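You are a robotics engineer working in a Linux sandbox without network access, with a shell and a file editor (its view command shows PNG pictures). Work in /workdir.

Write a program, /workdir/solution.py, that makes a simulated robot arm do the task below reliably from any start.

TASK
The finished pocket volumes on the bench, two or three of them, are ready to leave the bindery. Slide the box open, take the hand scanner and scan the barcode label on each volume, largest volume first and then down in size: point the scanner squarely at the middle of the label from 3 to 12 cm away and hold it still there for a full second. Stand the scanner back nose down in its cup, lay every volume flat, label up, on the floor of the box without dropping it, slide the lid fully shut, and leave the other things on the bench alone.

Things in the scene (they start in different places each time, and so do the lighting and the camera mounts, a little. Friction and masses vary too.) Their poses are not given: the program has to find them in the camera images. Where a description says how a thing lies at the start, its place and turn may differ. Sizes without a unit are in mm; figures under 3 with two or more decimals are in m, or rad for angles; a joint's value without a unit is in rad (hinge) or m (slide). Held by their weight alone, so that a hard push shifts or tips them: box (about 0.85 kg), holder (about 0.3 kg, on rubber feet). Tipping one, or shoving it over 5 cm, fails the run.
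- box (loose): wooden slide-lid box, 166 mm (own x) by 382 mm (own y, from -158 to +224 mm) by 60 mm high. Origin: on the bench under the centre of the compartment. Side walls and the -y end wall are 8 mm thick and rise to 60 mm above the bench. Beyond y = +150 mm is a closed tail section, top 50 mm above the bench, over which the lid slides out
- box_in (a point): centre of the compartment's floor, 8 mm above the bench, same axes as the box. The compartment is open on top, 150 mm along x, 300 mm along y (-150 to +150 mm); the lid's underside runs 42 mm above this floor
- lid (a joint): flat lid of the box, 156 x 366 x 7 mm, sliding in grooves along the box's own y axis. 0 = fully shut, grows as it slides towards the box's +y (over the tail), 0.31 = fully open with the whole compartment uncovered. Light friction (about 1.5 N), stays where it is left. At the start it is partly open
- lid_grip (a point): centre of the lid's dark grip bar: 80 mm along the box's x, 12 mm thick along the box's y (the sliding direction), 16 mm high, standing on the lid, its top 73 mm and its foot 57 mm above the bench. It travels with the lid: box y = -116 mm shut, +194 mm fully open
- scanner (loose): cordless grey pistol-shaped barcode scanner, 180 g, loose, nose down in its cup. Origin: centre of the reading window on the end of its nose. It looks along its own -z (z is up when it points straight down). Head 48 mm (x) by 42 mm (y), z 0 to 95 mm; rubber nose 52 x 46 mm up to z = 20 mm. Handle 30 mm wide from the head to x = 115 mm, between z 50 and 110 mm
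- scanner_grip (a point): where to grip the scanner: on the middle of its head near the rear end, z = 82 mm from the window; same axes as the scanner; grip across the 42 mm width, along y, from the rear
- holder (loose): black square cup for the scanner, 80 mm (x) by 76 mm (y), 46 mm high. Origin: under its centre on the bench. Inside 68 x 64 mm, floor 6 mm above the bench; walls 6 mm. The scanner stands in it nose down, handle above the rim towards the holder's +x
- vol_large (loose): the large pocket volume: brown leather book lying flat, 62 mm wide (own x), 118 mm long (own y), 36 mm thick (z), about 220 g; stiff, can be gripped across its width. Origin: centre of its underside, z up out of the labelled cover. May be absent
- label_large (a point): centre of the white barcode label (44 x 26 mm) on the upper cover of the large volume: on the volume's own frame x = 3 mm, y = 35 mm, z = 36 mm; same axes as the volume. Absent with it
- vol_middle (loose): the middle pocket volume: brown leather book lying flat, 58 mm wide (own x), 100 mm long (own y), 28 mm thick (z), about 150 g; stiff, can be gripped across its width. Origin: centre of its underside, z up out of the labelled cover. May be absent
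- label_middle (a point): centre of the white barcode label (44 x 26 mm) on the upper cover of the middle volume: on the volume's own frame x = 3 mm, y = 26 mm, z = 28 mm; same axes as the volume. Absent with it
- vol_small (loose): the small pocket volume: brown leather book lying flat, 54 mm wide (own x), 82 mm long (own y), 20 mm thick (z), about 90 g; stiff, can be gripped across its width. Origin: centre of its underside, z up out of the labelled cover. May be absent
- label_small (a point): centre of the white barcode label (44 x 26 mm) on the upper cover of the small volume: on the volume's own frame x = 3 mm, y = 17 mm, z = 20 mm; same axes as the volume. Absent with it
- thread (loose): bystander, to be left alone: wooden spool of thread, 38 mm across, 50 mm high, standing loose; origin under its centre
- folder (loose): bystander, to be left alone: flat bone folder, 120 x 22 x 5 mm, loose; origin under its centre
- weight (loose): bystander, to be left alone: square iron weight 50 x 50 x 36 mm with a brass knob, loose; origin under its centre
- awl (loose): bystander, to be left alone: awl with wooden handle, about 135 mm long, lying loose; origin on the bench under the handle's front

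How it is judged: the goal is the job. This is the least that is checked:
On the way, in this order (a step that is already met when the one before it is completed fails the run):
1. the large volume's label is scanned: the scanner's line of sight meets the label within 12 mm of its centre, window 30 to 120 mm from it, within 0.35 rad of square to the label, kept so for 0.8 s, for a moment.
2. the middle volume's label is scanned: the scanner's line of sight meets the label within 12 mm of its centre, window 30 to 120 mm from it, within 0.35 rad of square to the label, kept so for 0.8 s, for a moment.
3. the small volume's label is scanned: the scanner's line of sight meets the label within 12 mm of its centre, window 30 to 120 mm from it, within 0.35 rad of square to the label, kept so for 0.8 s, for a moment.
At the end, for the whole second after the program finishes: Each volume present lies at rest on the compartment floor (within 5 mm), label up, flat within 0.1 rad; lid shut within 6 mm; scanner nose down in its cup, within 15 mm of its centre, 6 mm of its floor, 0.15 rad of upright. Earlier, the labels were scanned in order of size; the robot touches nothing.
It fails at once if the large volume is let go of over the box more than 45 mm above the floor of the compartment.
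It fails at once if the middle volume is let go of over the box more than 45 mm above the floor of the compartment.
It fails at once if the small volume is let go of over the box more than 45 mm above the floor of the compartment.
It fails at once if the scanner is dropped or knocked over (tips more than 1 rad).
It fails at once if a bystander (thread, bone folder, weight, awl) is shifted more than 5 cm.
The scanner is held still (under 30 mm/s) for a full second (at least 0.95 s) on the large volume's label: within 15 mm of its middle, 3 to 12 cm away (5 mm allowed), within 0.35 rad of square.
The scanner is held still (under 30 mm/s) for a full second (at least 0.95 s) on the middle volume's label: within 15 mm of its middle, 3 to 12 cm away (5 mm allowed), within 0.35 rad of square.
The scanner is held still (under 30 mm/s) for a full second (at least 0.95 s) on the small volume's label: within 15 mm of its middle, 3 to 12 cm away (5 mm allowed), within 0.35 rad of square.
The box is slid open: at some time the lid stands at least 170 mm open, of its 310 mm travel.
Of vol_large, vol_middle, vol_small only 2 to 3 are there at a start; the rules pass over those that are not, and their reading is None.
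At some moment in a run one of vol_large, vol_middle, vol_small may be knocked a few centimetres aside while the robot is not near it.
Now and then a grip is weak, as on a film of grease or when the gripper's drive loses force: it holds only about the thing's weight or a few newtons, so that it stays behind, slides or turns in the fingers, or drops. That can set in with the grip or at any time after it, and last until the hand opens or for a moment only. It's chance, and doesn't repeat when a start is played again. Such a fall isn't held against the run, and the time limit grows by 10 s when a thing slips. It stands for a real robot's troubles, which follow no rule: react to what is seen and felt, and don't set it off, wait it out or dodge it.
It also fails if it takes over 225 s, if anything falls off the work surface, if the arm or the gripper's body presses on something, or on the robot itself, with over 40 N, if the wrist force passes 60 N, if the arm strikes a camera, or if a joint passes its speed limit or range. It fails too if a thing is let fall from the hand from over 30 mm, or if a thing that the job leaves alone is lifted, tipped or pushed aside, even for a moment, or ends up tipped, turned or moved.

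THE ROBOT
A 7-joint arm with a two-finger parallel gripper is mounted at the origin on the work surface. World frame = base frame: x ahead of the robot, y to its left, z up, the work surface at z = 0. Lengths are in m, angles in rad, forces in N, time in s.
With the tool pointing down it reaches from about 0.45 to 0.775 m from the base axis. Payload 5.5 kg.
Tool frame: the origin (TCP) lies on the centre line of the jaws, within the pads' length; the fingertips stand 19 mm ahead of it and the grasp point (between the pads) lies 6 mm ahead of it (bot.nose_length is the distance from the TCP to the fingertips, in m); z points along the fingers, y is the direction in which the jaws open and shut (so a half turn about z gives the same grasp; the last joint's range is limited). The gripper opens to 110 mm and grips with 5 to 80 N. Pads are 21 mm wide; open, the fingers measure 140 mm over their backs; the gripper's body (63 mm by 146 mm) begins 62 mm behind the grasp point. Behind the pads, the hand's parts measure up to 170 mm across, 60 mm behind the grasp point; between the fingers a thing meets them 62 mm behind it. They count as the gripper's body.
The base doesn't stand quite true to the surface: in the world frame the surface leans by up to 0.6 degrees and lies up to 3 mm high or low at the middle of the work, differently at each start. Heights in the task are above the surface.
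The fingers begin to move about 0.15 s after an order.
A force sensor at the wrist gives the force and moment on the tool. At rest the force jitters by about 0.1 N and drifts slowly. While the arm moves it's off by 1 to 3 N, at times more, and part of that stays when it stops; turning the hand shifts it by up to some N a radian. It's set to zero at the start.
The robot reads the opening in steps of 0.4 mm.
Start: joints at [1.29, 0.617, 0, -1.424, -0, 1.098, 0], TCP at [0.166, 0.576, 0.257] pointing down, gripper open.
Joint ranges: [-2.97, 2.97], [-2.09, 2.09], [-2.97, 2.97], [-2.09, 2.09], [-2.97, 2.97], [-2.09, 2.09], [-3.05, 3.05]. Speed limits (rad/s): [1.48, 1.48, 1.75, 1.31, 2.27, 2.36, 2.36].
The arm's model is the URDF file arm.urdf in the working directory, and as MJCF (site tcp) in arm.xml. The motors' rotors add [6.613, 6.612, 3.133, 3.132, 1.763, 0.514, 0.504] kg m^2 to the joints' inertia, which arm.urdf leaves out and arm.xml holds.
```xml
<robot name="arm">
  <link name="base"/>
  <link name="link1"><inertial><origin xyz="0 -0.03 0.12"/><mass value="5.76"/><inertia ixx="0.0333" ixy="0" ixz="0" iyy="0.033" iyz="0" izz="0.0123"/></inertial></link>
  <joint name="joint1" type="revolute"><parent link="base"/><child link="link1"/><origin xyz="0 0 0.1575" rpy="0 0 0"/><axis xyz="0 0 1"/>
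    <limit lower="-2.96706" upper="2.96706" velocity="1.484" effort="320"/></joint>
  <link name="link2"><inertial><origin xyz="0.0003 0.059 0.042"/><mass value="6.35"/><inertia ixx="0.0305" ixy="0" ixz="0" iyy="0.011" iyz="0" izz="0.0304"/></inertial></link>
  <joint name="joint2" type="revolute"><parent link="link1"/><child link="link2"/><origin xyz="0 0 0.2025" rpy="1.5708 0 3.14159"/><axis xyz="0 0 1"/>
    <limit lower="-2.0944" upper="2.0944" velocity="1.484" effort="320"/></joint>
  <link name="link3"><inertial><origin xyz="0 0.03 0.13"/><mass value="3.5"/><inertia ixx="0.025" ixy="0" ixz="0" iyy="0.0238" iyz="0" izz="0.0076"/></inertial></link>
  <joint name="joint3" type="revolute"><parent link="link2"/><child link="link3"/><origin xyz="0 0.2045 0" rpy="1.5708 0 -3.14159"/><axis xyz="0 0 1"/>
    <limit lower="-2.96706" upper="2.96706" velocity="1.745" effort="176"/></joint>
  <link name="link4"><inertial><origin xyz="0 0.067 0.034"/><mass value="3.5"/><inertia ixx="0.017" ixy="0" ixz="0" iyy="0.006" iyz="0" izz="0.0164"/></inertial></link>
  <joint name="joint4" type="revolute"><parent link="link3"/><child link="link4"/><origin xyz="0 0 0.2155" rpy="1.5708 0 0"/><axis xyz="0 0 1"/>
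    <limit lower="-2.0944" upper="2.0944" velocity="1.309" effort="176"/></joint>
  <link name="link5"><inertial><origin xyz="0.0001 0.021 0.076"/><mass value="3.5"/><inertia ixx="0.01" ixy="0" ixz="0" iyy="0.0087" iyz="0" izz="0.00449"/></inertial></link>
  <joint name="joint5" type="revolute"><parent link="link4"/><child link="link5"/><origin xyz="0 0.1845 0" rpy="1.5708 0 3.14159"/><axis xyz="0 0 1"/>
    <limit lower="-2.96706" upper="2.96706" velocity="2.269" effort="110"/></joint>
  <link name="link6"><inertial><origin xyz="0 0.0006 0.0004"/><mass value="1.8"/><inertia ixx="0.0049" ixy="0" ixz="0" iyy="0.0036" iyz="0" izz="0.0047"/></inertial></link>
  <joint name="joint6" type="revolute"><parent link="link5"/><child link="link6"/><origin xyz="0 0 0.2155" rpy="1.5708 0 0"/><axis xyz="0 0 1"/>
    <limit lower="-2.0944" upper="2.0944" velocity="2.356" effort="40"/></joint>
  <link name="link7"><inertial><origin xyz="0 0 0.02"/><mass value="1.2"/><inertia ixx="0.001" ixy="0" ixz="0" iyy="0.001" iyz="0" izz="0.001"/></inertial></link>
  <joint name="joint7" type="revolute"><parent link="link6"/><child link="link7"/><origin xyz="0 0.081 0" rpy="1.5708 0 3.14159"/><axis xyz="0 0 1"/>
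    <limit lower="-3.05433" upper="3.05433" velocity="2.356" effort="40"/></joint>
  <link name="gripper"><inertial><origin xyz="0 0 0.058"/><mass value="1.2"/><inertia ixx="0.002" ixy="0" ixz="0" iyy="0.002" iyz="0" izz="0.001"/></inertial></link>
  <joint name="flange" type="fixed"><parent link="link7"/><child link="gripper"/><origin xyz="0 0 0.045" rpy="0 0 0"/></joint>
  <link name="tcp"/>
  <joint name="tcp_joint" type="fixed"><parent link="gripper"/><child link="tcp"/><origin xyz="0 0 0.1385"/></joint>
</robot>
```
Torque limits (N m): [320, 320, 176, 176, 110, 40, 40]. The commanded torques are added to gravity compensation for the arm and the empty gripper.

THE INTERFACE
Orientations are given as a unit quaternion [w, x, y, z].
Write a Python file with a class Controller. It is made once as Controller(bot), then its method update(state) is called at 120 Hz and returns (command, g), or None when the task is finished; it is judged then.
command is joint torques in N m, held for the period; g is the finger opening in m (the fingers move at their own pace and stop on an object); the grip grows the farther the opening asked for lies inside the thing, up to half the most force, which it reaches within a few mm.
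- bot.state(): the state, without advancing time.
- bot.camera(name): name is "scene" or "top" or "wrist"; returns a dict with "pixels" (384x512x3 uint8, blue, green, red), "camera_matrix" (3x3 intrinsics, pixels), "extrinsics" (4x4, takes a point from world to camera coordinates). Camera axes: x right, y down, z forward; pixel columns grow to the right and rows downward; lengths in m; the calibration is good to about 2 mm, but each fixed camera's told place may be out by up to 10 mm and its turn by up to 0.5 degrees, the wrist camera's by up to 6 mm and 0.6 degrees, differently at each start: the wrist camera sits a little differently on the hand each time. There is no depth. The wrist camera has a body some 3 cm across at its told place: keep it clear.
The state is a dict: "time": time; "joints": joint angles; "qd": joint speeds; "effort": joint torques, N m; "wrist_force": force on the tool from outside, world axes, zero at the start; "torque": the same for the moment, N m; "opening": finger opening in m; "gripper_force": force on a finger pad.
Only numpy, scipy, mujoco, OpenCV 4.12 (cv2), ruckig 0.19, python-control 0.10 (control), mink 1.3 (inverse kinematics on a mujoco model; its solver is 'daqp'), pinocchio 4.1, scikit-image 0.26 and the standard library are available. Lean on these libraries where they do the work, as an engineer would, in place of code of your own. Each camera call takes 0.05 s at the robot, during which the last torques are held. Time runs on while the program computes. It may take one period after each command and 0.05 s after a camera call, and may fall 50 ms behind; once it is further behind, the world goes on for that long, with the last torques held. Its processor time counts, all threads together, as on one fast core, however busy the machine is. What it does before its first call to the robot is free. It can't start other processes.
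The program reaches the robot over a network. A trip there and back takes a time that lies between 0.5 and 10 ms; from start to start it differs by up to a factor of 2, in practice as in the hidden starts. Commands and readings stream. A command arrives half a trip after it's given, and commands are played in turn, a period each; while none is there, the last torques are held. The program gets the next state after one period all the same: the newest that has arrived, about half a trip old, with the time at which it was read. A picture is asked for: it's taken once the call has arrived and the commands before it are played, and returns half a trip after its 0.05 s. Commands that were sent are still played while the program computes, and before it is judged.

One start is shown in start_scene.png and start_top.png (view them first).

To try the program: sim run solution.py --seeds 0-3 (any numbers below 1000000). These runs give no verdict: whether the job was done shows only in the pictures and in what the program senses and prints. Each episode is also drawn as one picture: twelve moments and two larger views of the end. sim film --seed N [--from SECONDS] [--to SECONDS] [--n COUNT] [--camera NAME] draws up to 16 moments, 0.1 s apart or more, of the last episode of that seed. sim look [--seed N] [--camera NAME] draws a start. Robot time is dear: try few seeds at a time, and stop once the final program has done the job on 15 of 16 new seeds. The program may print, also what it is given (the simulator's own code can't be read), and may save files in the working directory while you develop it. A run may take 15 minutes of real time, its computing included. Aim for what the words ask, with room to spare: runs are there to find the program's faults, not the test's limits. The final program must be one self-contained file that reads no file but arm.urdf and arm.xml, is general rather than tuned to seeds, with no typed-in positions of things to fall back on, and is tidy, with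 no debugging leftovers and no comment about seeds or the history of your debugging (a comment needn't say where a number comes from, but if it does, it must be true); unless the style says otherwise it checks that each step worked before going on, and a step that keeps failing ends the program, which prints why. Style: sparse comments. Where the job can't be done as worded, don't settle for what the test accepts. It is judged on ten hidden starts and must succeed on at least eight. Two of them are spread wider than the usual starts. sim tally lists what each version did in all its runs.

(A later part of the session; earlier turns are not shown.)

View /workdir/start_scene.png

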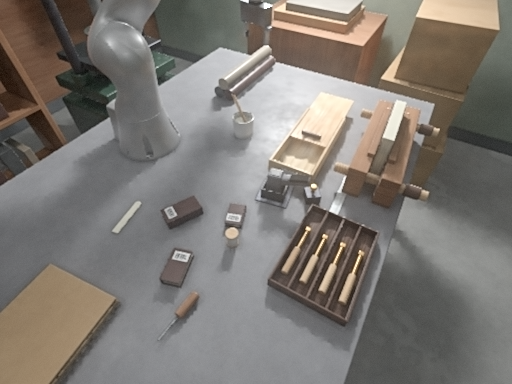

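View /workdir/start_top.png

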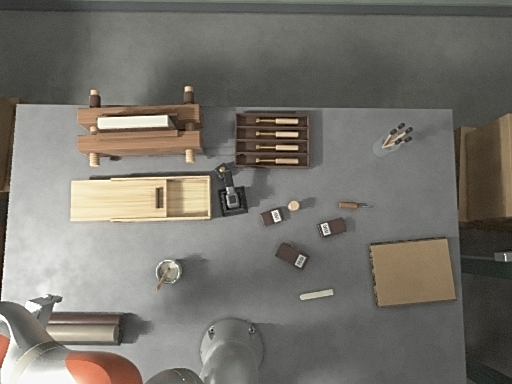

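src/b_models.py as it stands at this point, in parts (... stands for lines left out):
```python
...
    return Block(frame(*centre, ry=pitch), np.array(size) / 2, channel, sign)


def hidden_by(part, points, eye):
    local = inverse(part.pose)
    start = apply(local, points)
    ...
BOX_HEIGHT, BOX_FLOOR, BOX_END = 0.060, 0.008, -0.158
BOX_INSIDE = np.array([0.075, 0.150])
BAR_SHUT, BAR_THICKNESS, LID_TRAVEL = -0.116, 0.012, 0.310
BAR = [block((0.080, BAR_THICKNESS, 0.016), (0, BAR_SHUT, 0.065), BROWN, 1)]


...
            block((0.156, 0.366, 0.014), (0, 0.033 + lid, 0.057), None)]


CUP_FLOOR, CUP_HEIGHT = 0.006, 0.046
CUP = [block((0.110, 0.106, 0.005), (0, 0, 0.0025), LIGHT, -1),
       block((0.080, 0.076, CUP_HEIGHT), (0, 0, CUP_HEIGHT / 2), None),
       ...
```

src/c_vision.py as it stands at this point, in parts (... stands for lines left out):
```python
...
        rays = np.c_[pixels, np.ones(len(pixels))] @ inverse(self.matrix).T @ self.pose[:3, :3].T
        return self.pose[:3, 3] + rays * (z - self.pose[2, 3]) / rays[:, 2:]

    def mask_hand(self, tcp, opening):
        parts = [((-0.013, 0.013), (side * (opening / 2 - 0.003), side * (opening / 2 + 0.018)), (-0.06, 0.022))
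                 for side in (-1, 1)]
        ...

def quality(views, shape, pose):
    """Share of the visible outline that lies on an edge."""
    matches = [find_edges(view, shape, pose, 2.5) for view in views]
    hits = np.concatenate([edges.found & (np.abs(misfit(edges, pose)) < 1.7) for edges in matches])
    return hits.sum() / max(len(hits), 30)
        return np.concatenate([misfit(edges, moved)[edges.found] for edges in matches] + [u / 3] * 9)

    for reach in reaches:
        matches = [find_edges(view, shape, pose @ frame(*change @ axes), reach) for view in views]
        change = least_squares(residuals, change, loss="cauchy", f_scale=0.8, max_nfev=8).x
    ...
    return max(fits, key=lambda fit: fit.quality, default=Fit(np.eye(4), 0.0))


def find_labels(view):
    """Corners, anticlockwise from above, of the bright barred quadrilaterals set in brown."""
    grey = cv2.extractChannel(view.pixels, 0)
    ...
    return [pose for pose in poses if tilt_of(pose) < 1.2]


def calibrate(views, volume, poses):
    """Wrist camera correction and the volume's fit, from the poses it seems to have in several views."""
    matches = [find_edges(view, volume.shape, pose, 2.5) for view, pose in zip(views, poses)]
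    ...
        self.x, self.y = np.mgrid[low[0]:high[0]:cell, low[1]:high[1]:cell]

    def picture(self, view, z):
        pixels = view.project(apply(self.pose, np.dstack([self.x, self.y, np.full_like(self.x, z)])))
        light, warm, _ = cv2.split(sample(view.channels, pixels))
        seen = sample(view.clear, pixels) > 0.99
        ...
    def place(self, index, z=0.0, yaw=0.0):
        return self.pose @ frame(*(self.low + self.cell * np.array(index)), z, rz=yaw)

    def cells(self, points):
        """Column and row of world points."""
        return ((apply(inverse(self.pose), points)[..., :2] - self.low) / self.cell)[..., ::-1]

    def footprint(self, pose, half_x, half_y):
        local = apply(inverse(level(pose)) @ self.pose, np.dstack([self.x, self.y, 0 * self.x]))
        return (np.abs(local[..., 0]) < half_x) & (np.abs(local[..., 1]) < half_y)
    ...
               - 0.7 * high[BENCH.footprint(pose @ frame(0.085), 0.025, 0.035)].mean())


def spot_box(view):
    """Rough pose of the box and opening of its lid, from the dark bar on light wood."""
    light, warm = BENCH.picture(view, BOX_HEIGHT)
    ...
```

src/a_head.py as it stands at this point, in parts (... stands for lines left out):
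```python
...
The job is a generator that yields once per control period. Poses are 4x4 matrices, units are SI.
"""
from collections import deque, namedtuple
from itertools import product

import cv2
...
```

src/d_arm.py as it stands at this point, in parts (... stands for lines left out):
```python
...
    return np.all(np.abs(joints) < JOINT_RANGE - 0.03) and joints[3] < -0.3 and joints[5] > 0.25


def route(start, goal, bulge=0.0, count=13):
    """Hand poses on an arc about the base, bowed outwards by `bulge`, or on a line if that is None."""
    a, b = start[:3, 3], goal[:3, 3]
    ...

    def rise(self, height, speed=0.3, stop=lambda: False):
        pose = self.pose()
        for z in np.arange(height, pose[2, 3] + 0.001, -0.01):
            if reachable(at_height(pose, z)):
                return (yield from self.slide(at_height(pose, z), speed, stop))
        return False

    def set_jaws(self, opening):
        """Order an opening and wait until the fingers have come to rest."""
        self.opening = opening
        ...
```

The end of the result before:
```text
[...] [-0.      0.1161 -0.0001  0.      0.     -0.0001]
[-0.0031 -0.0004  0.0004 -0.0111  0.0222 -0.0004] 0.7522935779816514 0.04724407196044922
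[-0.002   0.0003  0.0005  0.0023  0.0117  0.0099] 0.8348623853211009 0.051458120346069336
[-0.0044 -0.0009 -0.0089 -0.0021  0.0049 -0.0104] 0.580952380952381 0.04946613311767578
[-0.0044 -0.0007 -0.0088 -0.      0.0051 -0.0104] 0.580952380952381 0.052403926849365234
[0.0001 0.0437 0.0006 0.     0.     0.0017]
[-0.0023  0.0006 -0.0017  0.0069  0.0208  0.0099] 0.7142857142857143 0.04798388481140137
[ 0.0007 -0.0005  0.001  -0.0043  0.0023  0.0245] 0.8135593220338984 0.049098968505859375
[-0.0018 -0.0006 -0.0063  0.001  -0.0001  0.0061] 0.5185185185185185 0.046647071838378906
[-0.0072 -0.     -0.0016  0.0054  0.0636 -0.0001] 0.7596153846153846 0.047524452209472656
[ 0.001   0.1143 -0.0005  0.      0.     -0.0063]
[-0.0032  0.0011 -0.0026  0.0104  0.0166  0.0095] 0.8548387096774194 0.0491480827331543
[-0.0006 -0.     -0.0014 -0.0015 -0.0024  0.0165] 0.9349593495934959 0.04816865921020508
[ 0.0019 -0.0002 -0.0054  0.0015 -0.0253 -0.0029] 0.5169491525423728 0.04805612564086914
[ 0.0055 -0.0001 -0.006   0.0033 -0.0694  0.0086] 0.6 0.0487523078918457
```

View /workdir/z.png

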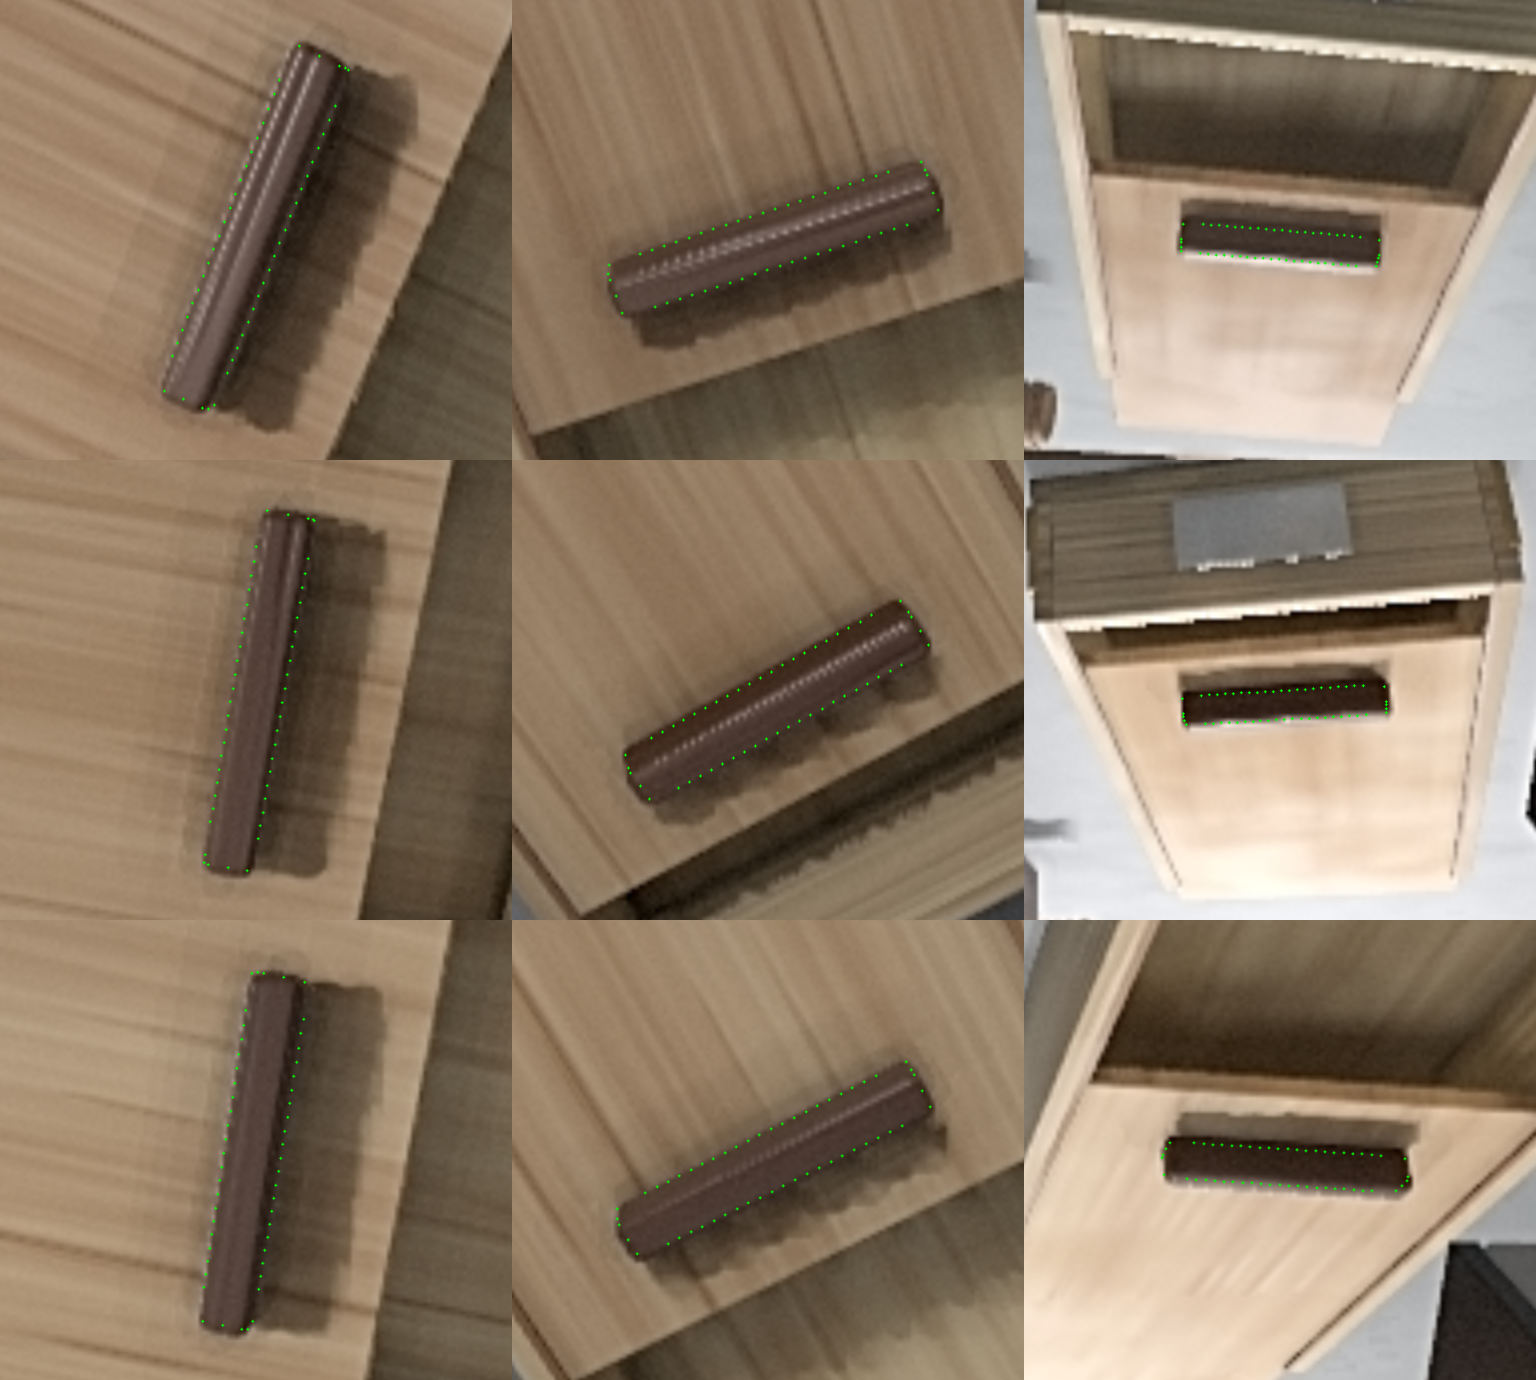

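```bash
cd /workdir; python - <<'EOF'
s=open('src/b_models.py').read()
s=s.replace("BAR = [block((0.080, BAR_THICKNESS, 0.016), (0, BAR_SHUT, 0.065), BROWN, 1)]","BAR = [block((0.077, 0.011, 0.009), (0, BAR_SHUT, 0.065), BROWN, 1)]")
s=s.replace('''def hidden_by(''','''def placed(shape, pose):
    return [part._replace(pose=pose @ part.pose) for part in shape]


def corners_of(part, margin=0.0):
    return apply(part.pose, np.array(list(product((-1, 1), repeat=3))) * (part.half + margin))


def hidden_by(''')
s=s.replace('''CUP_FLOOR, CUP_HEIGHT =''','''def box_solids(lid):
    return [block((0.008, 0.382, BOX_HEIGHT), (side * 0.079, 0.033, BOX_HEIGHT / 2)) for side in (-1, 1)] + [
        block((0.166, 0.008, BOX_HEIGHT), (0, -0.154, BOX_HEIGHT / 2)),
        block((0.150, 0.074, 0.050), (0, 0.187, 0.025)),
        block((0.156, 0.366, 0.007), (0, 0.033 + lid, 0.0535)),
        block((0.080, BAR_THICKNESS, 0.016), (0, BAR_SHUT + lid, 0.065))]


CUP_FLOOR, CUP_HEIGHT =''')
s=s.rstrip()+'''
WEIGHT = [block((0.056, 0.056, 0.036), (0, 0, 0.018)), block((0.024, 0.024, 0.028), (0, 0, 0.050))]


def fingers(opening):
    return [block((0.022, 0.015, 0.080), (0, side * (opening / 2 + 0.0075), -0.021)) for side in (-1, 1)]


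def hand_body(opening):
    return [block((0.063, max(0.146, opening + 0.060), 0.2), (0, 0, -0.154)),
            block((0.042, 0.042, 0.2), (-0.079, 0.014, -0.198))]


'''
open('src/b_models.py','w').write(s)
s=open('src/c_vision.py').read()
a=s.index("    def mask_hand"); b=s.index("    def slope")
s=s[:a]+'''    def covered_by(self, shape, margin):
        mask = np.zeros(self.clear.shape, np.uint8)
        for part in shape:
            corners = np.clip(self.project(corners_of(part, margin)), -20000, 20000)
            cv2.fillConvexPoly(mask, cv2.convexHull(corners.astype(np.int32)), 1)
        return mask > 0

    def mask_hand(self, tcp, opening):
        palm = block((0.042, 0.170, 0.010), (0, 0, -0.063))
        self.clear[self.covered_by(placed(fingers(opening) + [palm], tcp), 0.002)] = 0

    def halved(self):
        """The same view at half the resolution, for things very near the camera."""
        small = copy(self)
        small.channels, small.clear = cv2.pyrDown(self.channels), self.clear[::2, ::2].copy()
        small.matrix, small.slopes = np.diag([0.5, 0.5, 1]) @ self.matrix, {}
        return small

'''+s[b:]
s=s.replace('''    def cells(self, points):
        """Column and row of world points."""
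        return ((apply(inverse(self.pose), points)[..., :2] - self.low) / self.cell)[..., ::-1]

''','''    def points(self, z):
        return apply(self.pose, np.dstack([self.x, self.y, np.full_like(self.x, z)]))

''').replace("view.project(apply(self.pose, np.dstack([self.x, self.y, np.full_like(self.x, z)])))","view.project(self.points(z))")
s=s.replace('''def calibrate(''','''def identify(view, quad, volumes, supports, slack=0.002):
    """Which volume bears this label, and its fit; `supports` are the heights it is likely to lie at."""
    def best(options, spread, count):
        options.sort(key=lambda option: -quality([view], option[0].shape, option[1]))
        return max(((volume, refine([view], volume.shape, pose, spread)) for volume, pose in options[:count]),
                   key=lambda pair: pair[1].quality, default=(None, best_of([])))

    flat = best([(volume, pose) for volume in volumes for z in supports for pose in lying_poses(view, quad, volume, z)],
                (0.003, 0.003, slack, 0.005, 0.005, 0.05), 6)
    if flat[1].quality > 0.88:
        return flat
    options = [(volume, pose) for volume in volumes for pose in leaning_poses(view, quad, volume)
               if sample(view.channels, view.project(apply(pose @ volume.label, [[(0, -0.04, 0)]])))[0, 0, BROWN] > 0.1]
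    options = [(volume, search([view], placed(volume.shape, inverse(volume.label)), pose @ volume.label,
                               (0.001, 0.001, 0.006, 0.1, 0.1, 0.03), 100, (3, 1.5)).pose @ inverse(volume.label))
               for volume, pose in options]
    leaning = best(options, (0.003, 0.003, 0.005, 0.1, 0.1, 0.05), 2)
    return leaning if leaning[1].quality > flat[1].quality + 0.08 else flat


def calibrate(''')
s=s.replace('''def spot_box(''','''def spot_weight(view):
    """Rough pose of the iron weight, a dark square about a brass knob."""
    light, warm = BENCH.picture(view, 0.04)
    iron = ramp(light, -0.1, -0.5) * ramp(warm, 0.35, 0.15)
    square = rectangle(0.026, 0.026)
    score, yaw = BENCH.match([(ramp(warm, 0.3, 0.7) * ramp(light, -0.7, -0.2), 1, rectangle(0.009, 0.009)),
                              (iron, 1.5, between(square, rectangle(0.014, 0.014))),
                              (iron, -0.5, between(rectangle(0.038, 0.038), square))], 0.056, turns(8, np.pi / 2))
    index = peak(score)
    return BENCH.place(index, 0, yaw[index])


def spot_box(''')
s+='''def strangers(views, chart, heights, known, warmth):
    """Points at the given heights that look wooden in every view and belong to nothing known."""
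    images = [cv2.merge([cv2.blur(view.channels[..., WARM], (3, 3)), view.clear * ~view.covered_by(known, margin)])
              for view, margin in views]
    found = []
    for z in heights:
        points = chart.points(z)
        warm, seen = np.moveaxis([sample(image, view.project(points)) for image, (view, _) in zip(images, views)], -1, 0)
        solid = ((warm > warmth) | (seen < 0.99)).all(0) & (seen > 0.99).any(0)
        found.append(points[cv2.morphologyEx(solid.astype(np.uint8), cv2.MORPH_OPEN, np.ones((3, 3))) > 0])
    return np.vstack(found)


'''.replace("known, warmth)","known, margin, warmth)").replace("for view, margin in views","for view in views").replace("image, (view, _) in","image, view in")
open('src/c_vision.py','w').write(s)
s=open('src/a_head.py').read().replace("from itertools","from copy import copy\nfrom itertools"); open('src/a_head.py','w').write(s)
s=open('src/d_arm.py').read()
s=s.replace('''def route(''','''def within_reach(pose, pivot=None):
    """The pose, leant about a pivot towards or away from the base just enough to be reached."""
    pivot = pose[:3, 3] if pivot is None else pivot
    hinge = frame(*pivot, rz=bearing(pivot))
    for lean, side in product(np.arange(0, 0.8, 0.02), (1, -1)):
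        leant = hinge @ frame(ry=side * lean) @ inverse(hinge) @ pose
        if reachable(leant):
            return leant
    return pose


def route(''')
a=s.index("        for z in np.arange(height"); b=s.index("    def set_jaws")
s=s[:a]+'''        return pose[2, 3] < height - 0.001 and (yield from self.slide(within_reach(at_height(pose, height)), speed, stop))

'''+s[b:]
open('src/d_arm.py','w').write(s)
EOF
cat > src/e_plan.py <<'EOF'
# ---------------------------------------------------------------- choosing grips, places and routes

Grip = namedtuple("Grip", "cost hand held width opening")


def surface_points(shape, step=0.006):
    points = [np.zeros((0, 3))]
    for part in shape:
        grid = np.stack(np.meshgrid(*(np.linspace(-1, 1, int(2 * half / step) + 2) for half in part.half)), -1)
        points.append(apply(part.pose, grid[np.abs(grid).max(-1) == 1] * part.half))
    return np.vstack(points)


def around(points, pose, radius):
    return points[np.linalg.norm(points[:, :2] - pose[:2, 3], axis=1) < radius]


def clearance(shape, pose, points):
    """Smallest gap between a shape and the points, negative where they overlap."""
    gap = 1.0
    for part in shape:
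        local = inverse(pose @ part.pose)
        outside = np.abs(local[:3, :3] @ points.T + local[:3, 3:]) - part.half[:, None]
        gap = outside.max(0).min(initial=gap)
    return gap


def crowding(gap, wanted):
    return 4 * max(0.0, 1 - gap / wanted) ** 2 + 20 * (gap < 0)


def hand_crowding(hand, opening, points):
    return (crowding(clearance(fingers(opening), hand, points), 0.007)
            + crowding(clearance(hand_body(opening), hand, points), 0.012))


def lowest(shape, pose):
    return min(corners_of(part)[:, 2].min() for part in placed(shape, pose))


def cheapest(options, extra_cost):
    """The option with the least total, skipping those whose own cost already rules them out."""
    best = None
    for option in sorted(options, key=lambda option: option.cost):
        if best and option.cost >= best.cost:
            break
        if reachable(option.hand):
            option = option._replace(cost=option.cost + extra_cost(option))
            best = option if not best or option.cost < best.cost else best
    if not best:
        raise Failure("no pose for the hand is within reach")
    return best


def plan_grip(volume, pose, points):
    """Prefers an upright grip across the middle of the width, with the label in the camera's view."""
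    points = around(points, pose, 0.17)
    options = []
    for turn, penalty in (np.pi / 2, 0), (-np.pi / 2, 0.3), (0, 3), (np.pi, 3):
        width, length = (volume.width, volume.length) if penalty < 1 else (volume.length, volume.width)
        for shift, pitch in product(np.linspace(-1, 1, 11) * (length / 2 - 0.009), (0, -0.2, 0.2, -0.4, 0.4)):
            held = inverse(frame(rz=turn) @ frame(shift, 0, 0.008 + FINGERTIP, ry=pitch) @ DOWN)
            for roll, gap in ((0, 0.008), (0, 0.005), (0, 0.003), (-0.12, 0.006), (0.12, 0.006)):
                hand = pose @ inverse(held) @ frame(z=0.012 - 0.03 * abs(roll), rx=roll) @ frame(z=-0.012)
                cost = (penalty + (shift / 0.03) ** 2 + 2 * abs(pitch) + 3 * tilt_of(hand @ DOWN)
                        + 15 * abs(roll) + (1 - gap / 0.008) ** 2 * 3)
                if width + 2 * gap <= WIDE_OPEN:
                    options.append(Grip(cost, hand, held, width, width + 2 * gap))
    return cheapest(options, lambda grip: hand_crowding(grip.hand, grip.opening, points)
                    + 5 * (abs(joints_for(grip.hand)[6]) > 2.85))


def plan_place(volume, grip, box, slot, start, points):
    """Hand pose that lays the volume across the box, as near as is free to `slot` along it."""
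    points = around(points, box, 0.26)
    spin = joints_for(start)[6]
    options = []
    for x, y, turn in product((0, -0.012, 0.012), slot + np.arange(-25, 26) * 0.008, (-np.pi / 2, np.pi / 2)):
        if abs(y) + volume.width / 2 < BOX_INSIDE[1]:
            hand = box @ frame(x, y, BOX_FLOOR, rz=turn) @ inverse(grip.held)
            options.append(grip._replace(hand=hand, cost=20 * abs(x) + 10 * abs(y - slot)))
    column = [block((volume.width, volume.length, 0.2), (0, 0, 0.09))]
    return cheapest(options, lambda place: 0.1 * abs(joints_for(place.hand)[6] - spin)
                    + 5 * (abs(joints_for(place.hand)[6]) > 2.9)
                    + hand_crowding(place.hand, grip.width + 0.008, points)
                    + 2 * crowding(clearance(column, place.hand @ grip.held, points), 0.010))


def plan_carry(shape, start, goal, floor, solids, fragile):
    """Height and bulge of a low route that keeps a held shape from passing over fragile things."""
    drop = max(pose[2, 3] - lowest(shape, pose) for pose in (start, goal))
    extent = np.vstack([corners_of(part) for part in shape])
    column = [block((*np.ptp(extent[:, :2], axis=0), 0.6), (extent.max(0) + extent.min(0)) / 2)]
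    solids = solids[solids[:, 2] > floor - 0.012]
    options = []
    for bulge in (0.0, -0.03, 0.03, -0.06, 0.06, -0.10, 0.10, -0.15):
        poses = route(*(within_reach(at_height(pose, floor + drop)) for pose in (start, goal)), bulge, 21)
        if bulge and not all(map(reachable, poses)):
            continue
        height, cost = floor, 5 * abs(bulge)
        for pose in poses:
            tall = around(solids, pose, 0.15)
            if clearance(column, pose, tall) < 0.010:
                height = max(height, tall[:, 2].max() + 0.018)
            cost += ramp(clearance(column, pose, around(fragile, pose, 0.17)), 0.04, 0.0)
        options.append((cost + 100 * (height - floor), height + drop, bulge))
    return min(options)[1:]


def viewpoint(target, spin=0.0, lean=(0.0, 0.0), standoff=0.17, aim=(-0.03, 0.012)):
    """Hand pose that has the target `standoff` ahead of it and `aim` to the side."""
    hand = frame(*target, rz=bearing(target)) @ frame(0, 0, 0, *lean) @ frame(rz=spin) @ DOWN
    return within_reach(hand @ frame(-aim[0], -aim[1], -standoff), np.array(target))


EOF
cat > src/f_job.py <<'EOF'
# ---------------------------------------------------------------- the job

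ATTEMPTS = 4
TRAVEL_HEIGHT = 0.165
CARRY_HEIGHT = 0.080
SQUEEZE = 0.008
LID_OPEN = 0.303
SCAN_DISTANCE, SCAN_TIME = 0.050, 1.4
SCANNER_GRIP = frame(0.008, 0, 0.080)  # over the centre of mass, with the whole pads on the head
GOOD_FIT = 0.7

SIDE_VIEWS = [dict(spin=0.0, aim=(-0.04, -0.04)), dict(spin=0.0, aim=(-0.04, 0.07))]
CALIBRATION_VIEWS = [dict(),
                     dict(spin=1.3, lean=(0.35, 0), standoff=0.17, aim=(-0.03, 0.08)),
                     dict(lean=(0, 0.35), standoff=0.30, aim=(-0.08, 0)),
                     dict(spin=-1.3, lean=(-0.35, 0), standoff=0.17, aim=(-0.03, -0.06))]


class Slipped(Failure):
    """The thing in the hand has left it."""


class Controller:
    def __init__(self, bot):
        self.bot = bot
        self.arm = Arm(bot)
        self.mount, self.top_shift = np.eye(4), np.eye(4)
        self.volumes, self.bench_at, self.packed, self.unscanned = {}, {}, [], []
        self.box = self.cup = self.scanner = self.weight = self.clutter = self.grip = None
        self.lid = 0.0
        self.job = self.run()

    def update(self, state):
        self.arm.sense(state)
        try:
            next(self.job)
        except StopIteration:
            return None
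        return self.arm.torque(), self.arm.opening

    def run(self):
        try:
            yield from self.insist("finding the volumes", self.survey)
            yield from self.insist("opening the box", self.set_lid, LID_OPEN, 0.012)
            yield from self.insist("scanning", self.scan_all)
            while len(self.packed) < len(self.volumes):
                volume = yield from self.easiest_volume()
                yield from self.insist(f"packing the {volume.name}", self.pack, volume)
            yield from self.insist("shutting the box", self.set_lid, 0.0, 0.003)
            print("Done: the volumes are scanned and packed, and the box is shut.")
        except Failure as failure:
            print(f"Stopped: {failure}.")
        yield from self.arm.wait(0.3)
        self.arm.coasting = True
        yield

    def insist(self, name, step, *args):
        for attempt in range(1, ATTEMPTS + 1):
            try:
                return (yield from step(*args))
            except Failure as failure:
                if attempt == ATTEMPTS:
                    raise Failure(f"{name} failed {ATTEMPTS} times, lastly because {failure}") from failure
                print(f"Retrying {name}: {failure}.")
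                self.spin = 0.7 * (-1) ** attempt

    # ---- looking

    def snap(self, camera="wrist"):
        yield from self.arm.wait(0.08)
        shot = yield from self.arm.pause_for(self.bot.camera, camera)
        if camera == "top":
            view = View(shot)
            view.pose = self.top_shift @ view.pose
        else:
            view = View(shot, self.mount)
            view.mask_hand(self.arm.pose(), self.arm.state["opening"])
        return view

    def look(self, target, spin=0.0, **how):
        yield from self.arm.rise(TRAVEL_HEIGHT)
        self.arm.opening = WIDE_OPEN
        hand = viewpoint(target, spin + self.spin, **how)
        yield from self.arm.move(within_reach(at_height(hand, max(hand[2, 3], TRAVEL_HEIGHT + 0.07 * tilt_of(hand @ DOWN)))))
        return (yield from self.snap())

    def look_around(self, target, standoff=0.17):
        views = []
        for how in SIDE_VIEWS:
            views.append((yield from self.look(target, standoff=standoff, **how)))
        return views

    def overview(self):
        """A top picture, taken with the arm swung clear beyond the box."""
        if self.box is not None:
            yield from self.arm.rise(TRAVEL_HEIGHT)
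            yield from self.arm.move(frame(rz=bearing(self.box[:3, 3]) + 0.8) @ frame(0.55, 0, 0.28) @ DOWN)
        return (yield from self.snap("top"))

    def supports(self):
        return [np.mean(list(self.bench_at.values()) or 0.0)]

    def read_labels(self, view, near, volumes, slack=0.002):
        """Volumes and fits for the labels in a view, the one nearest to a point first."""
        sightings = []
        for quad in sorted(find_labels(view), key=lambda quad: np.linalg.norm(quad.mean(0) - view.project(near))):
            inside = self.over_compartment(view.on_plane(quad, 0.035).mean(0))
            supports = [self.box[2, 3] + BOX_FLOOR] if inside else self.supports()
            volume, fit = yield from self.arm.pause_for(identify, view, quad, volumes, supports, slack)
            if fit.quality > GOOD_FIT:
                sightings.append((volume, fit.pose))
        return sightings

    def over_compartment(self, point):
        return np.all(np.abs(apply(inverse(self.box), point)[:2]) < BOX_INSIDE)

    def sight(self, point, volumes, slack=0.002, **how):
        """The view, volume and pose for a label close to the point; no volume if there is none."""
        view = yield from self.look(point, **how)
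        for volume, pose in (yield from self.read_labels(view, point, volumes, slack))[:1]:
            if np.linalg.norm((pose @ volume.label)[:2, 3] - point[:2]) < 0.07:
                return view, volume, pose
        return view, None, None

    def calibrate_wrist(self, point):
        views, poses, volumes = [], [], VOLUMES
        for how in CALIBRATION_VIEWS:
            view, volume, pose = yield from self.sight(point, volumes, 0.005, **how)
            if volume:
                views, poses, volumes = views + [view], poses + [pose], [volume]
                point = (pose @ volume.label)[:3, 3]
            elif not views:
                break
        if len(views) < 3:
            return False
        mount, fit = yield from self.arm.pause_for(calibrate, views, volumes[0], poses)
        if fit.quality < 0.85 or np.abs(mount[:3, 3]).max() > 0.010 or turn_between(mount, np.eye(4)) > 0.025:
            return False
        self.mount, self.bench_at = mount, {volumes[0]: fit.pose[2, 3]}
        return True

    def survey(self):
        think = self.arm.pause_for
        self.volumes, self.top_shift = {}, np.eye(4)
        top = yield from self.overview()
        spots = yield from think(spot_labels, top)
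        self.box, self.lid = yield from think(spot_box, top)
        for spot in spots:
            if (yield from self.calibrate_wrist(spot.pose[:3, 3])):
                break
        else:
            raise Failure("no label served to calibrate the wrist camera")
        shifts = []
        for spot in spots:
            if len(self.volumes) == len(VOLUMES):
                break
            view, volume, pose = yield from self.sight(spot.pose[:3, 3], VOLUMES, standoff=0.2, **SIDE_VIEWS[0])
            if volume and volume not in self.volumes:
                yield from self.measure_volume(volume, pose, view)
                self.bench_at[volume] = self.volumes[volume][2, 3]
                shifts.append((self.volumes[volume] @ volume.label - spot.pose)[:2, 3])
            elif spot.quality > 1.7:
                raise Failure("a label seen from above was not found from close by")
        if len(self.volumes) < 2:
            raise Failure("fewer than two volumes were found")
        self.top_shift = frame(*np.median(shifts + [np.zeros(2)] * (3 - len(shifts)), axis=0))
        top.pose = self.top_shift @ top.pose
        self.box = self.top_shift @ self.box
        self.cup = yield from think(spot_cup, top)
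        self.scanner = self.cup @ frame(z=CUP_FLOOR)
        self.weight = yield from think(spot_weight, top)
        self.clutter = yield from think(strangers, [top], BENCH, [0.03], self.solids() + placed(box_shape(0), self.box),
                                        0.012, 0.15)
        self.unscanned = [volume for volume in VOLUMES if volume in self.volumes]

    def solids(self, without=None):
        shape = placed(box_solids(self.lid), self.box) + placed(CUP[:2], self.cup) + placed(WEIGHT, self.weight)
        if without is not SCANNER:
            shape += placed(SCANNER, self.scanner)
        for volume, pose in self.volumes.items():
            if volume is not without:
                shape += placed(volume.shape[1:], pose)
        return shape

    def measure_volume(self, volume, pose, first_view):
        second_view = yield from self.look(apply(pose, (0, 0, volume.thickness)), **SIDE_VIEWS[1])
        views = [first_view, second_view]
        fit = yield from self.arm.pause_for(refine, views, volume.shape, pose, (0.005, 0.005, 0.008, 0.05, 0.05, 0.05),
                                            (7, 4, 2.5, 2))
        if min(quality([view], volume.shape, fit.pose) for view in views) < GOOD_FIT:
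            raise Failure(f"two views of the {volume.name} disagree")
        self.volumes[volume] = level(fit.pose) if tilt_of(fit.pose) < 0.05 else fit.pose
        return views

    def locate_volume(self, volume):
        """Measure a volume afresh, searching wider if it has moved; returns the views used."""
        point = apply(self.volumes[volume], (0, 0, volume.thickness))
        places = [(point, 0.17), (point, 0.30)]
        overview_taken = False
        while places:
            point, standoff = places.pop(0)
            view = yield from self.look(point, standoff=standoff, **SIDE_VIEWS[0])
            for seen, pose in (yield from self.read_labels(view, point, list(self.volumes))):
                if seen is volume:
                    self.volumes[volume] = pose
                    return (yield from self.measure_volume(volume, pose, view))
            if not places and not overview_taken:
                spots = yield from self.arm.pause_for(spot_labels, (yield from self.overview()))
                places, overview_taken = [(spot.pose[:3, 3], 0.2) for spot in spots], True
        raise Failure(f"the label of the {volume.name} is nowhere to be seen")

    def locate_box(self):
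        views = []
        for y, spin in (-0.08, 0.0), (max(self.lid + BAR_SHUT - 0.03, 0.03), 0.5):
            views.append((yield from self.look(apply(self.box, (0, y, BOX_HEIGHT)), spin, standoff=0.2)))
        box = yield from self.arm.pause_for(search, views, box_shape(self.lid), self.box, (0.010, 0.012, 0.002, 0, 0, 0.04))
        bar = yield from self.arm.pause_for(search, views, BAR, box.pose @ frame(y=self.lid), (0, 0.04, 0, 0, 0, 0))
        if box.quality < GOOD_FIT or bar.quality < 0.55:
            self.box, self.lid = yield from self.arm.pause_for(spot_box, (yield from self.overview()))
            raise Failure("the box's outline was not found")
        self.box, self.lid = box.pose, (inverse(box.pose) @ bar.pose)[1, 3]

    def locate_scanner(self):
        think = self.arm.pause_for
        views = yield from self.look_around(apply(self.cup, (0.02, 0, 0.06)), 0.19)
        cup = yield from think(search, views, CUP, self.cup, (0.010, 0.010, 0.002, 0, 0, 0.1))
        if cup.quality < 0.6:
            raise Failure("the cup's outline was not found")
        self.cup = cup.pose
        fit = yield from think(search, views, SCANNER_IN_CUP, self.cup @ frame(z=CUP_FLOOR),
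                               (0.004, 0.004, 0.001, 0.003, 0.003, 0.08))
        if fit.quality < GOOD_FIT:
            raise Failure("the scanner's outline was not found")
        self.scanner = level(fit.pose)

    # ---- holding things

    def dropped(self):
        return self.arm.state["opening"] < self.grip.width - SQUEEZE / 2

    def check_grip(self):
        if self.dropped():
            raise Slipped("it slipped out of the hand")

    def take(self, grip):
        """Come down along the fingers, close them and make sure that they met the thing."""
        arm = self.arm
        near = within_reach(grip.hand @ frame(z=-0.055))
        yield from arm.rise(TRAVEL_HEIGHT)
        arm.opening = grip.opening
        yield from arm.move(within_reach(at_height(near, max(near[2, 3], TRAVEL_HEIGHT))))
        yield from arm.slide(near, 0.15)
        if (yield from arm.probe(grip.hand, 0.05, 5.0)) and distance(arm.pose(), grip.hand) > 0.003:
            yield from arm.slide(near, 0.1)
            raise Blocked("the fingers met something on the way down")
        yield from arm.set_jaws(grip.width - SQUEEZE)
        self.grip = grip
        if abs(arm.state["opening"] - grip.width) > SQUEEZE / 2:
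            yield from self.release(grip.opening)
            raise Failure("the fingers did not close on the expected width")

    def release(self, opening):
        self.grip = None
        yield from self.arm.set_jaws(min(opening, WIDE_OPEN))
        yield from self.arm.slide(within_reach(self.arm.pose() @ frame(z=-0.05)), 0.15)

    def carry(self, goal, speed=0.3, bulge=None):
        yield from self.arm.move(goal, speed, bulge, self.dropped)
        self.check_grip()

    def carry_over(self, thing, shape, goal):
        """Lift the held thing and take it to above the hand pose `goal`."""
        def plan():
            solids = surface_points(self.solids(thing), 0.012)
            others = [part for volume, pose in self.volumes.items() if volume is not thing
                      for part in placed(volume.shape[1:], pose)]
            fragile = surface_points(placed(WEIGHT, self.weight) + placed(CUP[1:2], self.cup) + others, 0.012)
            return plan_carry(placed(shape, self.grip.held), self.arm.pose(), goal, CARRY_HEIGHT + self.cup[2, 3],
                              solids, np.vstack([self.clutter[::3], fragile]))

        height, bulge = yield from self.arm.pause_for(plan)
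        yield from self.arm.rise(height - 0.003, 0.2, self.dropped)
        self.check_grip()
        yield from self.carry(within_reach(at_height(goal, height)), 0.35, bulge)

    def has_shifted(self, shape, view):
        """Whether the thing has slid or turned between the pads; if so, the grip is brought up to date."""
        self.check_grip()
        hand = self.arm.pose()
        pose = yield from self.arm.pause_for(fit_in_hand, view.halved(), placed(shape, self.grip.held), hand)
        if distance(pose, hand) < 0.004 and turn_between(pose, hand) < 0.06:
            return False
        self.grip = self.grip._replace(held=inverse(hand) @ pose @ self.grip.held)
        return True

    def set_down(self, hand, gap):
        """Lower the held thing until it rests, and let go there. Backs off if it catches on the way."""
        arm = self.arm
        start = arm.pose()
        caught = yield from arm.probe(within_reach(frame(z=0.007) @ hand), 0.07, 6.0, self.dropped)
        if not caught:
            yield from arm.probe(frame(z=-0.008) @ hand, 0.015, 3.5, self.dropped)
        self.check_grip()
        if arm.pose()[2, 3] > hand[2, 3] + 0.02:
            yield from self.carry(start, 0.1)
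            raise Blocked("it caught on something on the way down")
        yield from self.release(self.grip.width + 2 * gap)

    # ---- the lid

    def set_lid(self, target, tolerance):
        def hand_at(lid):
            hand = self.box @ frame(0, BAR_SHUT + lid, 0.062 + FINGERTIP)
            return hand @ frame(rz=np.pi * (np.cos(yaw_of(self.box) - bearing(self.box[:3, 3])) < 0)) @ DOWN

        yield from self.locate_box()
        if abs(self.lid - target) < tolerance:
            return
        yield from self.take(Grip(0, within_reach(hand_at(self.lid)), None, BAR_THICKNESS, 0.030))
        try:
            jammed = False
            if abs(self.lid - target) > 0.012:
                jammed = yield from self.arm.probe(within_reach(hand_at(max(target, 0.008))), 0.12, 10.0)
            if target == 0 and not jammed:
                yield from self.arm.probe(within_reach(hand_at(-0.002)), 0.015, 5.0)
        except Blocked:
            jammed = True
        self.lid = (inverse(self.box) @ self.arm.pose())[1, 3] - BAR_SHUT
        yield from self.release(0.030)
        yield from self.locate_box()
        if abs(self.lid - target) > tolerance:
            raise Failure(f"the lid {'jammed' if jammed else 'stopped'} {1000 * self.lid:.0f} mm open")

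    # ---- the scanner

    def scanner_is_home(self):
        offset = inverse(self.cup @ frame(z=CUP_FLOOR)) @ self.scanner
        return np.hypot(*offset[:2, 3]) < 0.012 and abs(offset[2, 3]) < 0.004 and tilt_of(offset) < 0.08

    def scan_all(self):
        try:
            if not self.grip:
                yield from self.locate_scanner()
                if not self.unscanned and self.scanner_is_home():
                    return
                held = inverse(SCANNER_GRIP @ DOWN)
                yield from self.take(Grip(0, self.scanner @ inverse(held), held, SCANNER_WIDTH, 0.066))
            while self.unscanned and (yield from self.scan(self.unscanned[0])):
                self.unscanned.pop(0)
            yield from self.stow_scanner()
        except Slipped:
            self.scanner = at_height(level(self.arm.pose() @ self.grip.held), self.cup[2, 3])
            yield from self.release(0.066)
            raise
        yield from self.locate_scanner()
        if self.unscanned:
            raise Failure("the scanner shifted in the fingers")
        if not self.scanner_is_home():
            raise Failure("the scanner does not stand properly in its cup")

    def scan(self, volume):
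        """Hold the scanner over a label; returns False if it shifted in the fingers."""
        for _ in range(ATTEMPTS):
            if not (yield from self.peek(volume)):
                return False
            label = self.volumes[volume] @ volume.label
            window = label @ frame(z=SCAN_DISTANCE, rz=yaw_of(self.cup) - yaw_of(label))
            hand = within_reach(window @ inverse(self.grip.held), label[:3, 3])
            yield from self.carry_over(SCANNER, SCANNER, hand)
            yield from self.carry(hand, 0.1)
            yield from self.arm.wait(SCAN_TIME)
            if not (yield from self.peek(volume)):
                return False
            if distance(label, self.volumes[volume] @ volume.label) < 0.006:
                return True
        raise Failure(f"the {volume.name} does not stay in place")

    def peek(self, volume):
        """Check on a volume from beside it, past the scanner; returns False if that shifted in the fingers."""
        label = (self.volumes[volume] @ volume.label)[:3, 3]
        for x, y in (0.0, -0.09), (-0.03, 0.11), (-0.04, -0.13), (0.04, -0.11):
            window = frame(*label, rz=yaw_of(self.cup)) @ frame(x, y, SCAN_DISTANCE)
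            for other, pose in self.volumes.items():
                if np.linalg.norm((pose @ other.label - window)[:2, 3]) < 0.02:
                    window = window @ frame(-0.04)
            yield from self.carry_over(SCANNER, SCANNER, window @ inverse(self.grip.held))
            view = yield from self.snap()
            if (yield from self.has_shifted(SCANNER, view)):
                return False
            view.clear[view.covered_by(placed(SCANNER, self.arm.pose() @ self.grip.held), 0.002)] = 0
            for seen, pose in (yield from self.read_labels(view, label, list(self.volumes))):
                if seen is volume:
                    self.volumes[volume] = pose
                if seen is volume or np.linalg.norm((pose @ seen.label)[:2, 3] - label[:2]) < 0.005:
                    return True
        return False

    def stow_scanner(self):
        home = self.cup @ frame(z=CUP_FLOOR)
        for _ in range(2):
            yield from self.carry_over(SCANNER, SCANNER, home @ inverse(self.grip.held))
            if not (yield from self.has_shifted(SCANNER, (yield from self.snap()))):
                break
        yield from self.set_down(home @ inverse(self.grip.held), 0.012)
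        self.scanner = home

    # ---- the volumes

    def easiest_volume(self):
        costs = {}
        for volume in VOLUMES:
            if volume in self.volumes and volume not in self.packed:
                points = yield from self.arm.pause_for(surface_points, self.solids(volume))
                costs[volume] = (yield from self.arm.pause_for(plan_grip, volume, self.volumes[volume], points)).cost
                if costs[volume] < 0.5:
                    break
        return min(costs, key=costs.get)

    def next_slot(self, volume):
        """Where along the box the volume belongs: it is filled from the far end, with equal gaps."""
        gap = (2 * BOX_INSIDE[1] - sum(each.width for each in self.volumes)) / (len(self.volumes) + 1)
        return BOX_INSIDE[1] - sum(each.width + gap for each in self.packed) - gap - volume.width / 2

    def lies_in_box(self, volume):
        pose = self.volumes[volume]
        return (self.over_compartment(pose[:3, 3]) and tilt_of(pose) < 0.05
                and abs(pose[2, 3] - self.box[2, 3] - BOX_FLOOR) < 0.005)

    def pack(self, volume):
        think = self.arm.pause_for
        try:
            if not self.grip:
                views = yield from self.locate_volume(volume)
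                if self.lies_in_box(volume):
                    return self.packed.append(volume)
                pose = self.volumes[volume]
                chart = Chart(at_height(level(pose), self.bench_at[volume]), (-0.1, -0.1), (0.1, 0.1), 0.002)
                unknown = yield from think(strangers, views, chart, (0.012, 0.03, 0.05),
                                           self.solids() + placed(box_shape(0), self.box), 0.004, 0.4)
                points = np.vstack([unknown, (yield from think(surface_points, self.solids(volume)))])
                yield from self.take((yield from think(plan_grip, volume, pose, points)))
            yield from self.lay_in_box(volume)
        except Slipped:
            self.volumes[volume] = at_height(level(self.arm.pose() @ self.grip.held), self.bench_at[volume])
            yield from self.release(self.grip.opening)
            raise
        yield from self.locate_volume(volume)
        if not self.lies_in_box(volume):
            raise Failure("it does not lie flat on the floor of the box")
        self.packed.append(volume)

    def lay_in_box(self, volume):
        think = self.arm.pause_for
        points = yield from think(surface_points, self.solids(volume))
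        for check in True, False:
            place = yield from think(plan_place, volume, self.grip, self.box, self.next_slot(volume), self.arm.pose(), points)
            yield from self.carry_over(volume, volume.shape, place.hand)
            if check and not (yield from self.has_shifted(volume.shape, (yield from self.snap()))):
                break
        self.volumes[volume] = place.hand @ place.held
        yield from self.set_down(place.hand, 0.005)
EOF
sed -i 's/        self.lid = 0.0/        self.lid = self.spin = 0.0/' src/f_job.py
python - <<'EOF'
s=open('/workdir/src/c_vision.py').read()
s=s.replace('''def find_labels(''','''def fit_in_hand(view, shape, hand):
    """Where the hand's frame would be if it had slid and turned along with the shape it holds."""
    steady = refine([view], shape, hand, (0.002, 0.001, 0.002, 0.005, 0.02, 0.01), (3, 2, 2))
    if steady.quality > 0.85:
        return steady.pose
    moved = best_of(search([view], shape, hand @ frame(z=0.008, ry=pitch), (0.004, 0.0005, 0.008, 0.003, 0.15, 0.005), 200)
                    for pitch in (-0.7, -0.35, 0, 0.35, 0.7))
    return moved.pose if moved.quality > max(steady.quality + 0.12, 0.6) else steady.pose


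def find_labels(''')
open('/workdir/src/c_vision.py','w').write(s)
EOF
cat > dev_tail.py <<'EOF'


import pickle, time, traceback, inspect
np.set_printoptions(precision=4,suppress=True,linewidth=170)
def _v(T): return np.r_[T[:3,3],Rotation.from_matrix(T[:3,:3]).as_rotvec()]
_C=Controller; _cur=[None]; _lines=[]
def note(*a,show=False):
    t='%.1f '%_cur[0].arm.state['time']+' '.join(map(str,a)); _lines.append(t)
    if show: _print(t)
_print=print
def print(*a): note(*a,show=True)
def _wrap(name,fmt):
    f=globals()[name]
    def g(*a,**k):
        t=time.process_time(); r=f(*a,**k); note('  ',name,fmt(r,a),'cpu %.2f'%(time.process_time()-t)); return r
    globals()[name]=g
_wrap('identify',lambda r,a:(r[0] and r[0].name,_v(r[1].pose),round(float(r[1].quality),2)))
_wrap('calibrate',lambda r,a:(_v(r[0]),_v(r[1].pose),float(r[1].quality)))
_wrap('search',lambda r,a:(len(a[1]),_v(r.pose),round(float(r.quality),2)))
_wrap('fit_in_hand',lambda r,a:(_v(inverse(a[2])@r),round(float(quality([a[0]],a[1],r)),2)))
_wrap('plan_grip',lambda r,a:(a[0].name,round(float(r.cost),2),_v(inverse(r.held)),r.opening))
_wrap('plan_place',lambda r,a:(round(float(r.cost),2),_v(inverse(a[2])@r.hand@r.held)))
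_wrap('plan_carry',lambda r,a:np.array(r))
class Controller(_C):
    def __init__(s,bot):
        super().__init__(bot); _cur[0]=s; s.pics=[]; s.log=[]; s.weak=False; s.id=None; _lines.clear(); s.maxe=0
    def snap(s,camera='wrist'):
        v=yield from super().snap(camera)
        if s.id is None: s.id='%d_%d'%(time.time()%1e6,abs(v.told[0,3])*1e6%1e4); _print('id',s.id)
        note('snap',len(s.pics),camera)
        s.pics.append(dict(pixels=v.pixels,camera_matrix=v.matrix,extrinsics=inverse(v.pose),name=camera,T=s.arm.pose(),opening=s.arm.state['opening'],t=s.arm.state['time'],held=s.grip and s.grip.held,box=s.box,lid=s.lid,cup=s.cup,scanner=s.scanner,weight=s.weight,vols={k.name:p for k,p in s.volumes.items()}))
        return v
    def release(s,o):
        if s.grip.held is not None: note('release',_v(s.arm.pose()@s.grip.held),s.arm.force())
        yield from super().release(o)
    def update(s,st):
        try: r=super().update(st)
        except Exception: _print(traceback.format_exc()); r=None
        e=np.linalg.norm((s.arm.pose()-s.arm.pose(st['joints']))[:3,3]); s.maxe=max(s.maxe,e)
        s.log.append(np.r_[st['time'],s.arm.pose(st['joints'])[:3,3],st['wrist_force'],st['torque'],st['opening'],st['gripper_force'],s.arm.opening,e])
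        w=bool(s.grip) and st['gripper_force']<25
        if w!=s.weak and (w or s.grip) and st['time']>getattr(s,'tw',0): print('WEAK' if w else 'firm',round(st['gripper_force'],1),st['opening'],s.arm.pose()[:3,3]); s.tw=st['time']+.2
        s.weak=w
        if r is None:
            try:
                print('lid %.4f'%s.lid,'scanner',_v(inverse(s.cup)@s.scanner),'maxerr %.4f'%s.maxe)
                for k,p in s.volumes.items(): note(k.name,_v(inverse(s.box)@p))
            except Exception: pass
            pickle.dump((np.array(s.log),s.pics,s.clutter),open(f'data/run_{s.id}.pkl','wb')); open(f'data/run_{s.id}.txt','w').write('\n'.join(_lines))
        return r
EOF
cat > build.sh <<'EOF'
cat src/[a-f]_*.py > solution.py; cat solution.py dev_tail.py > dev.py
EOF
sh build.sh; sim run dev.py --seeds 1; cat $(ls -t data/run_*.txt | head -1)
```

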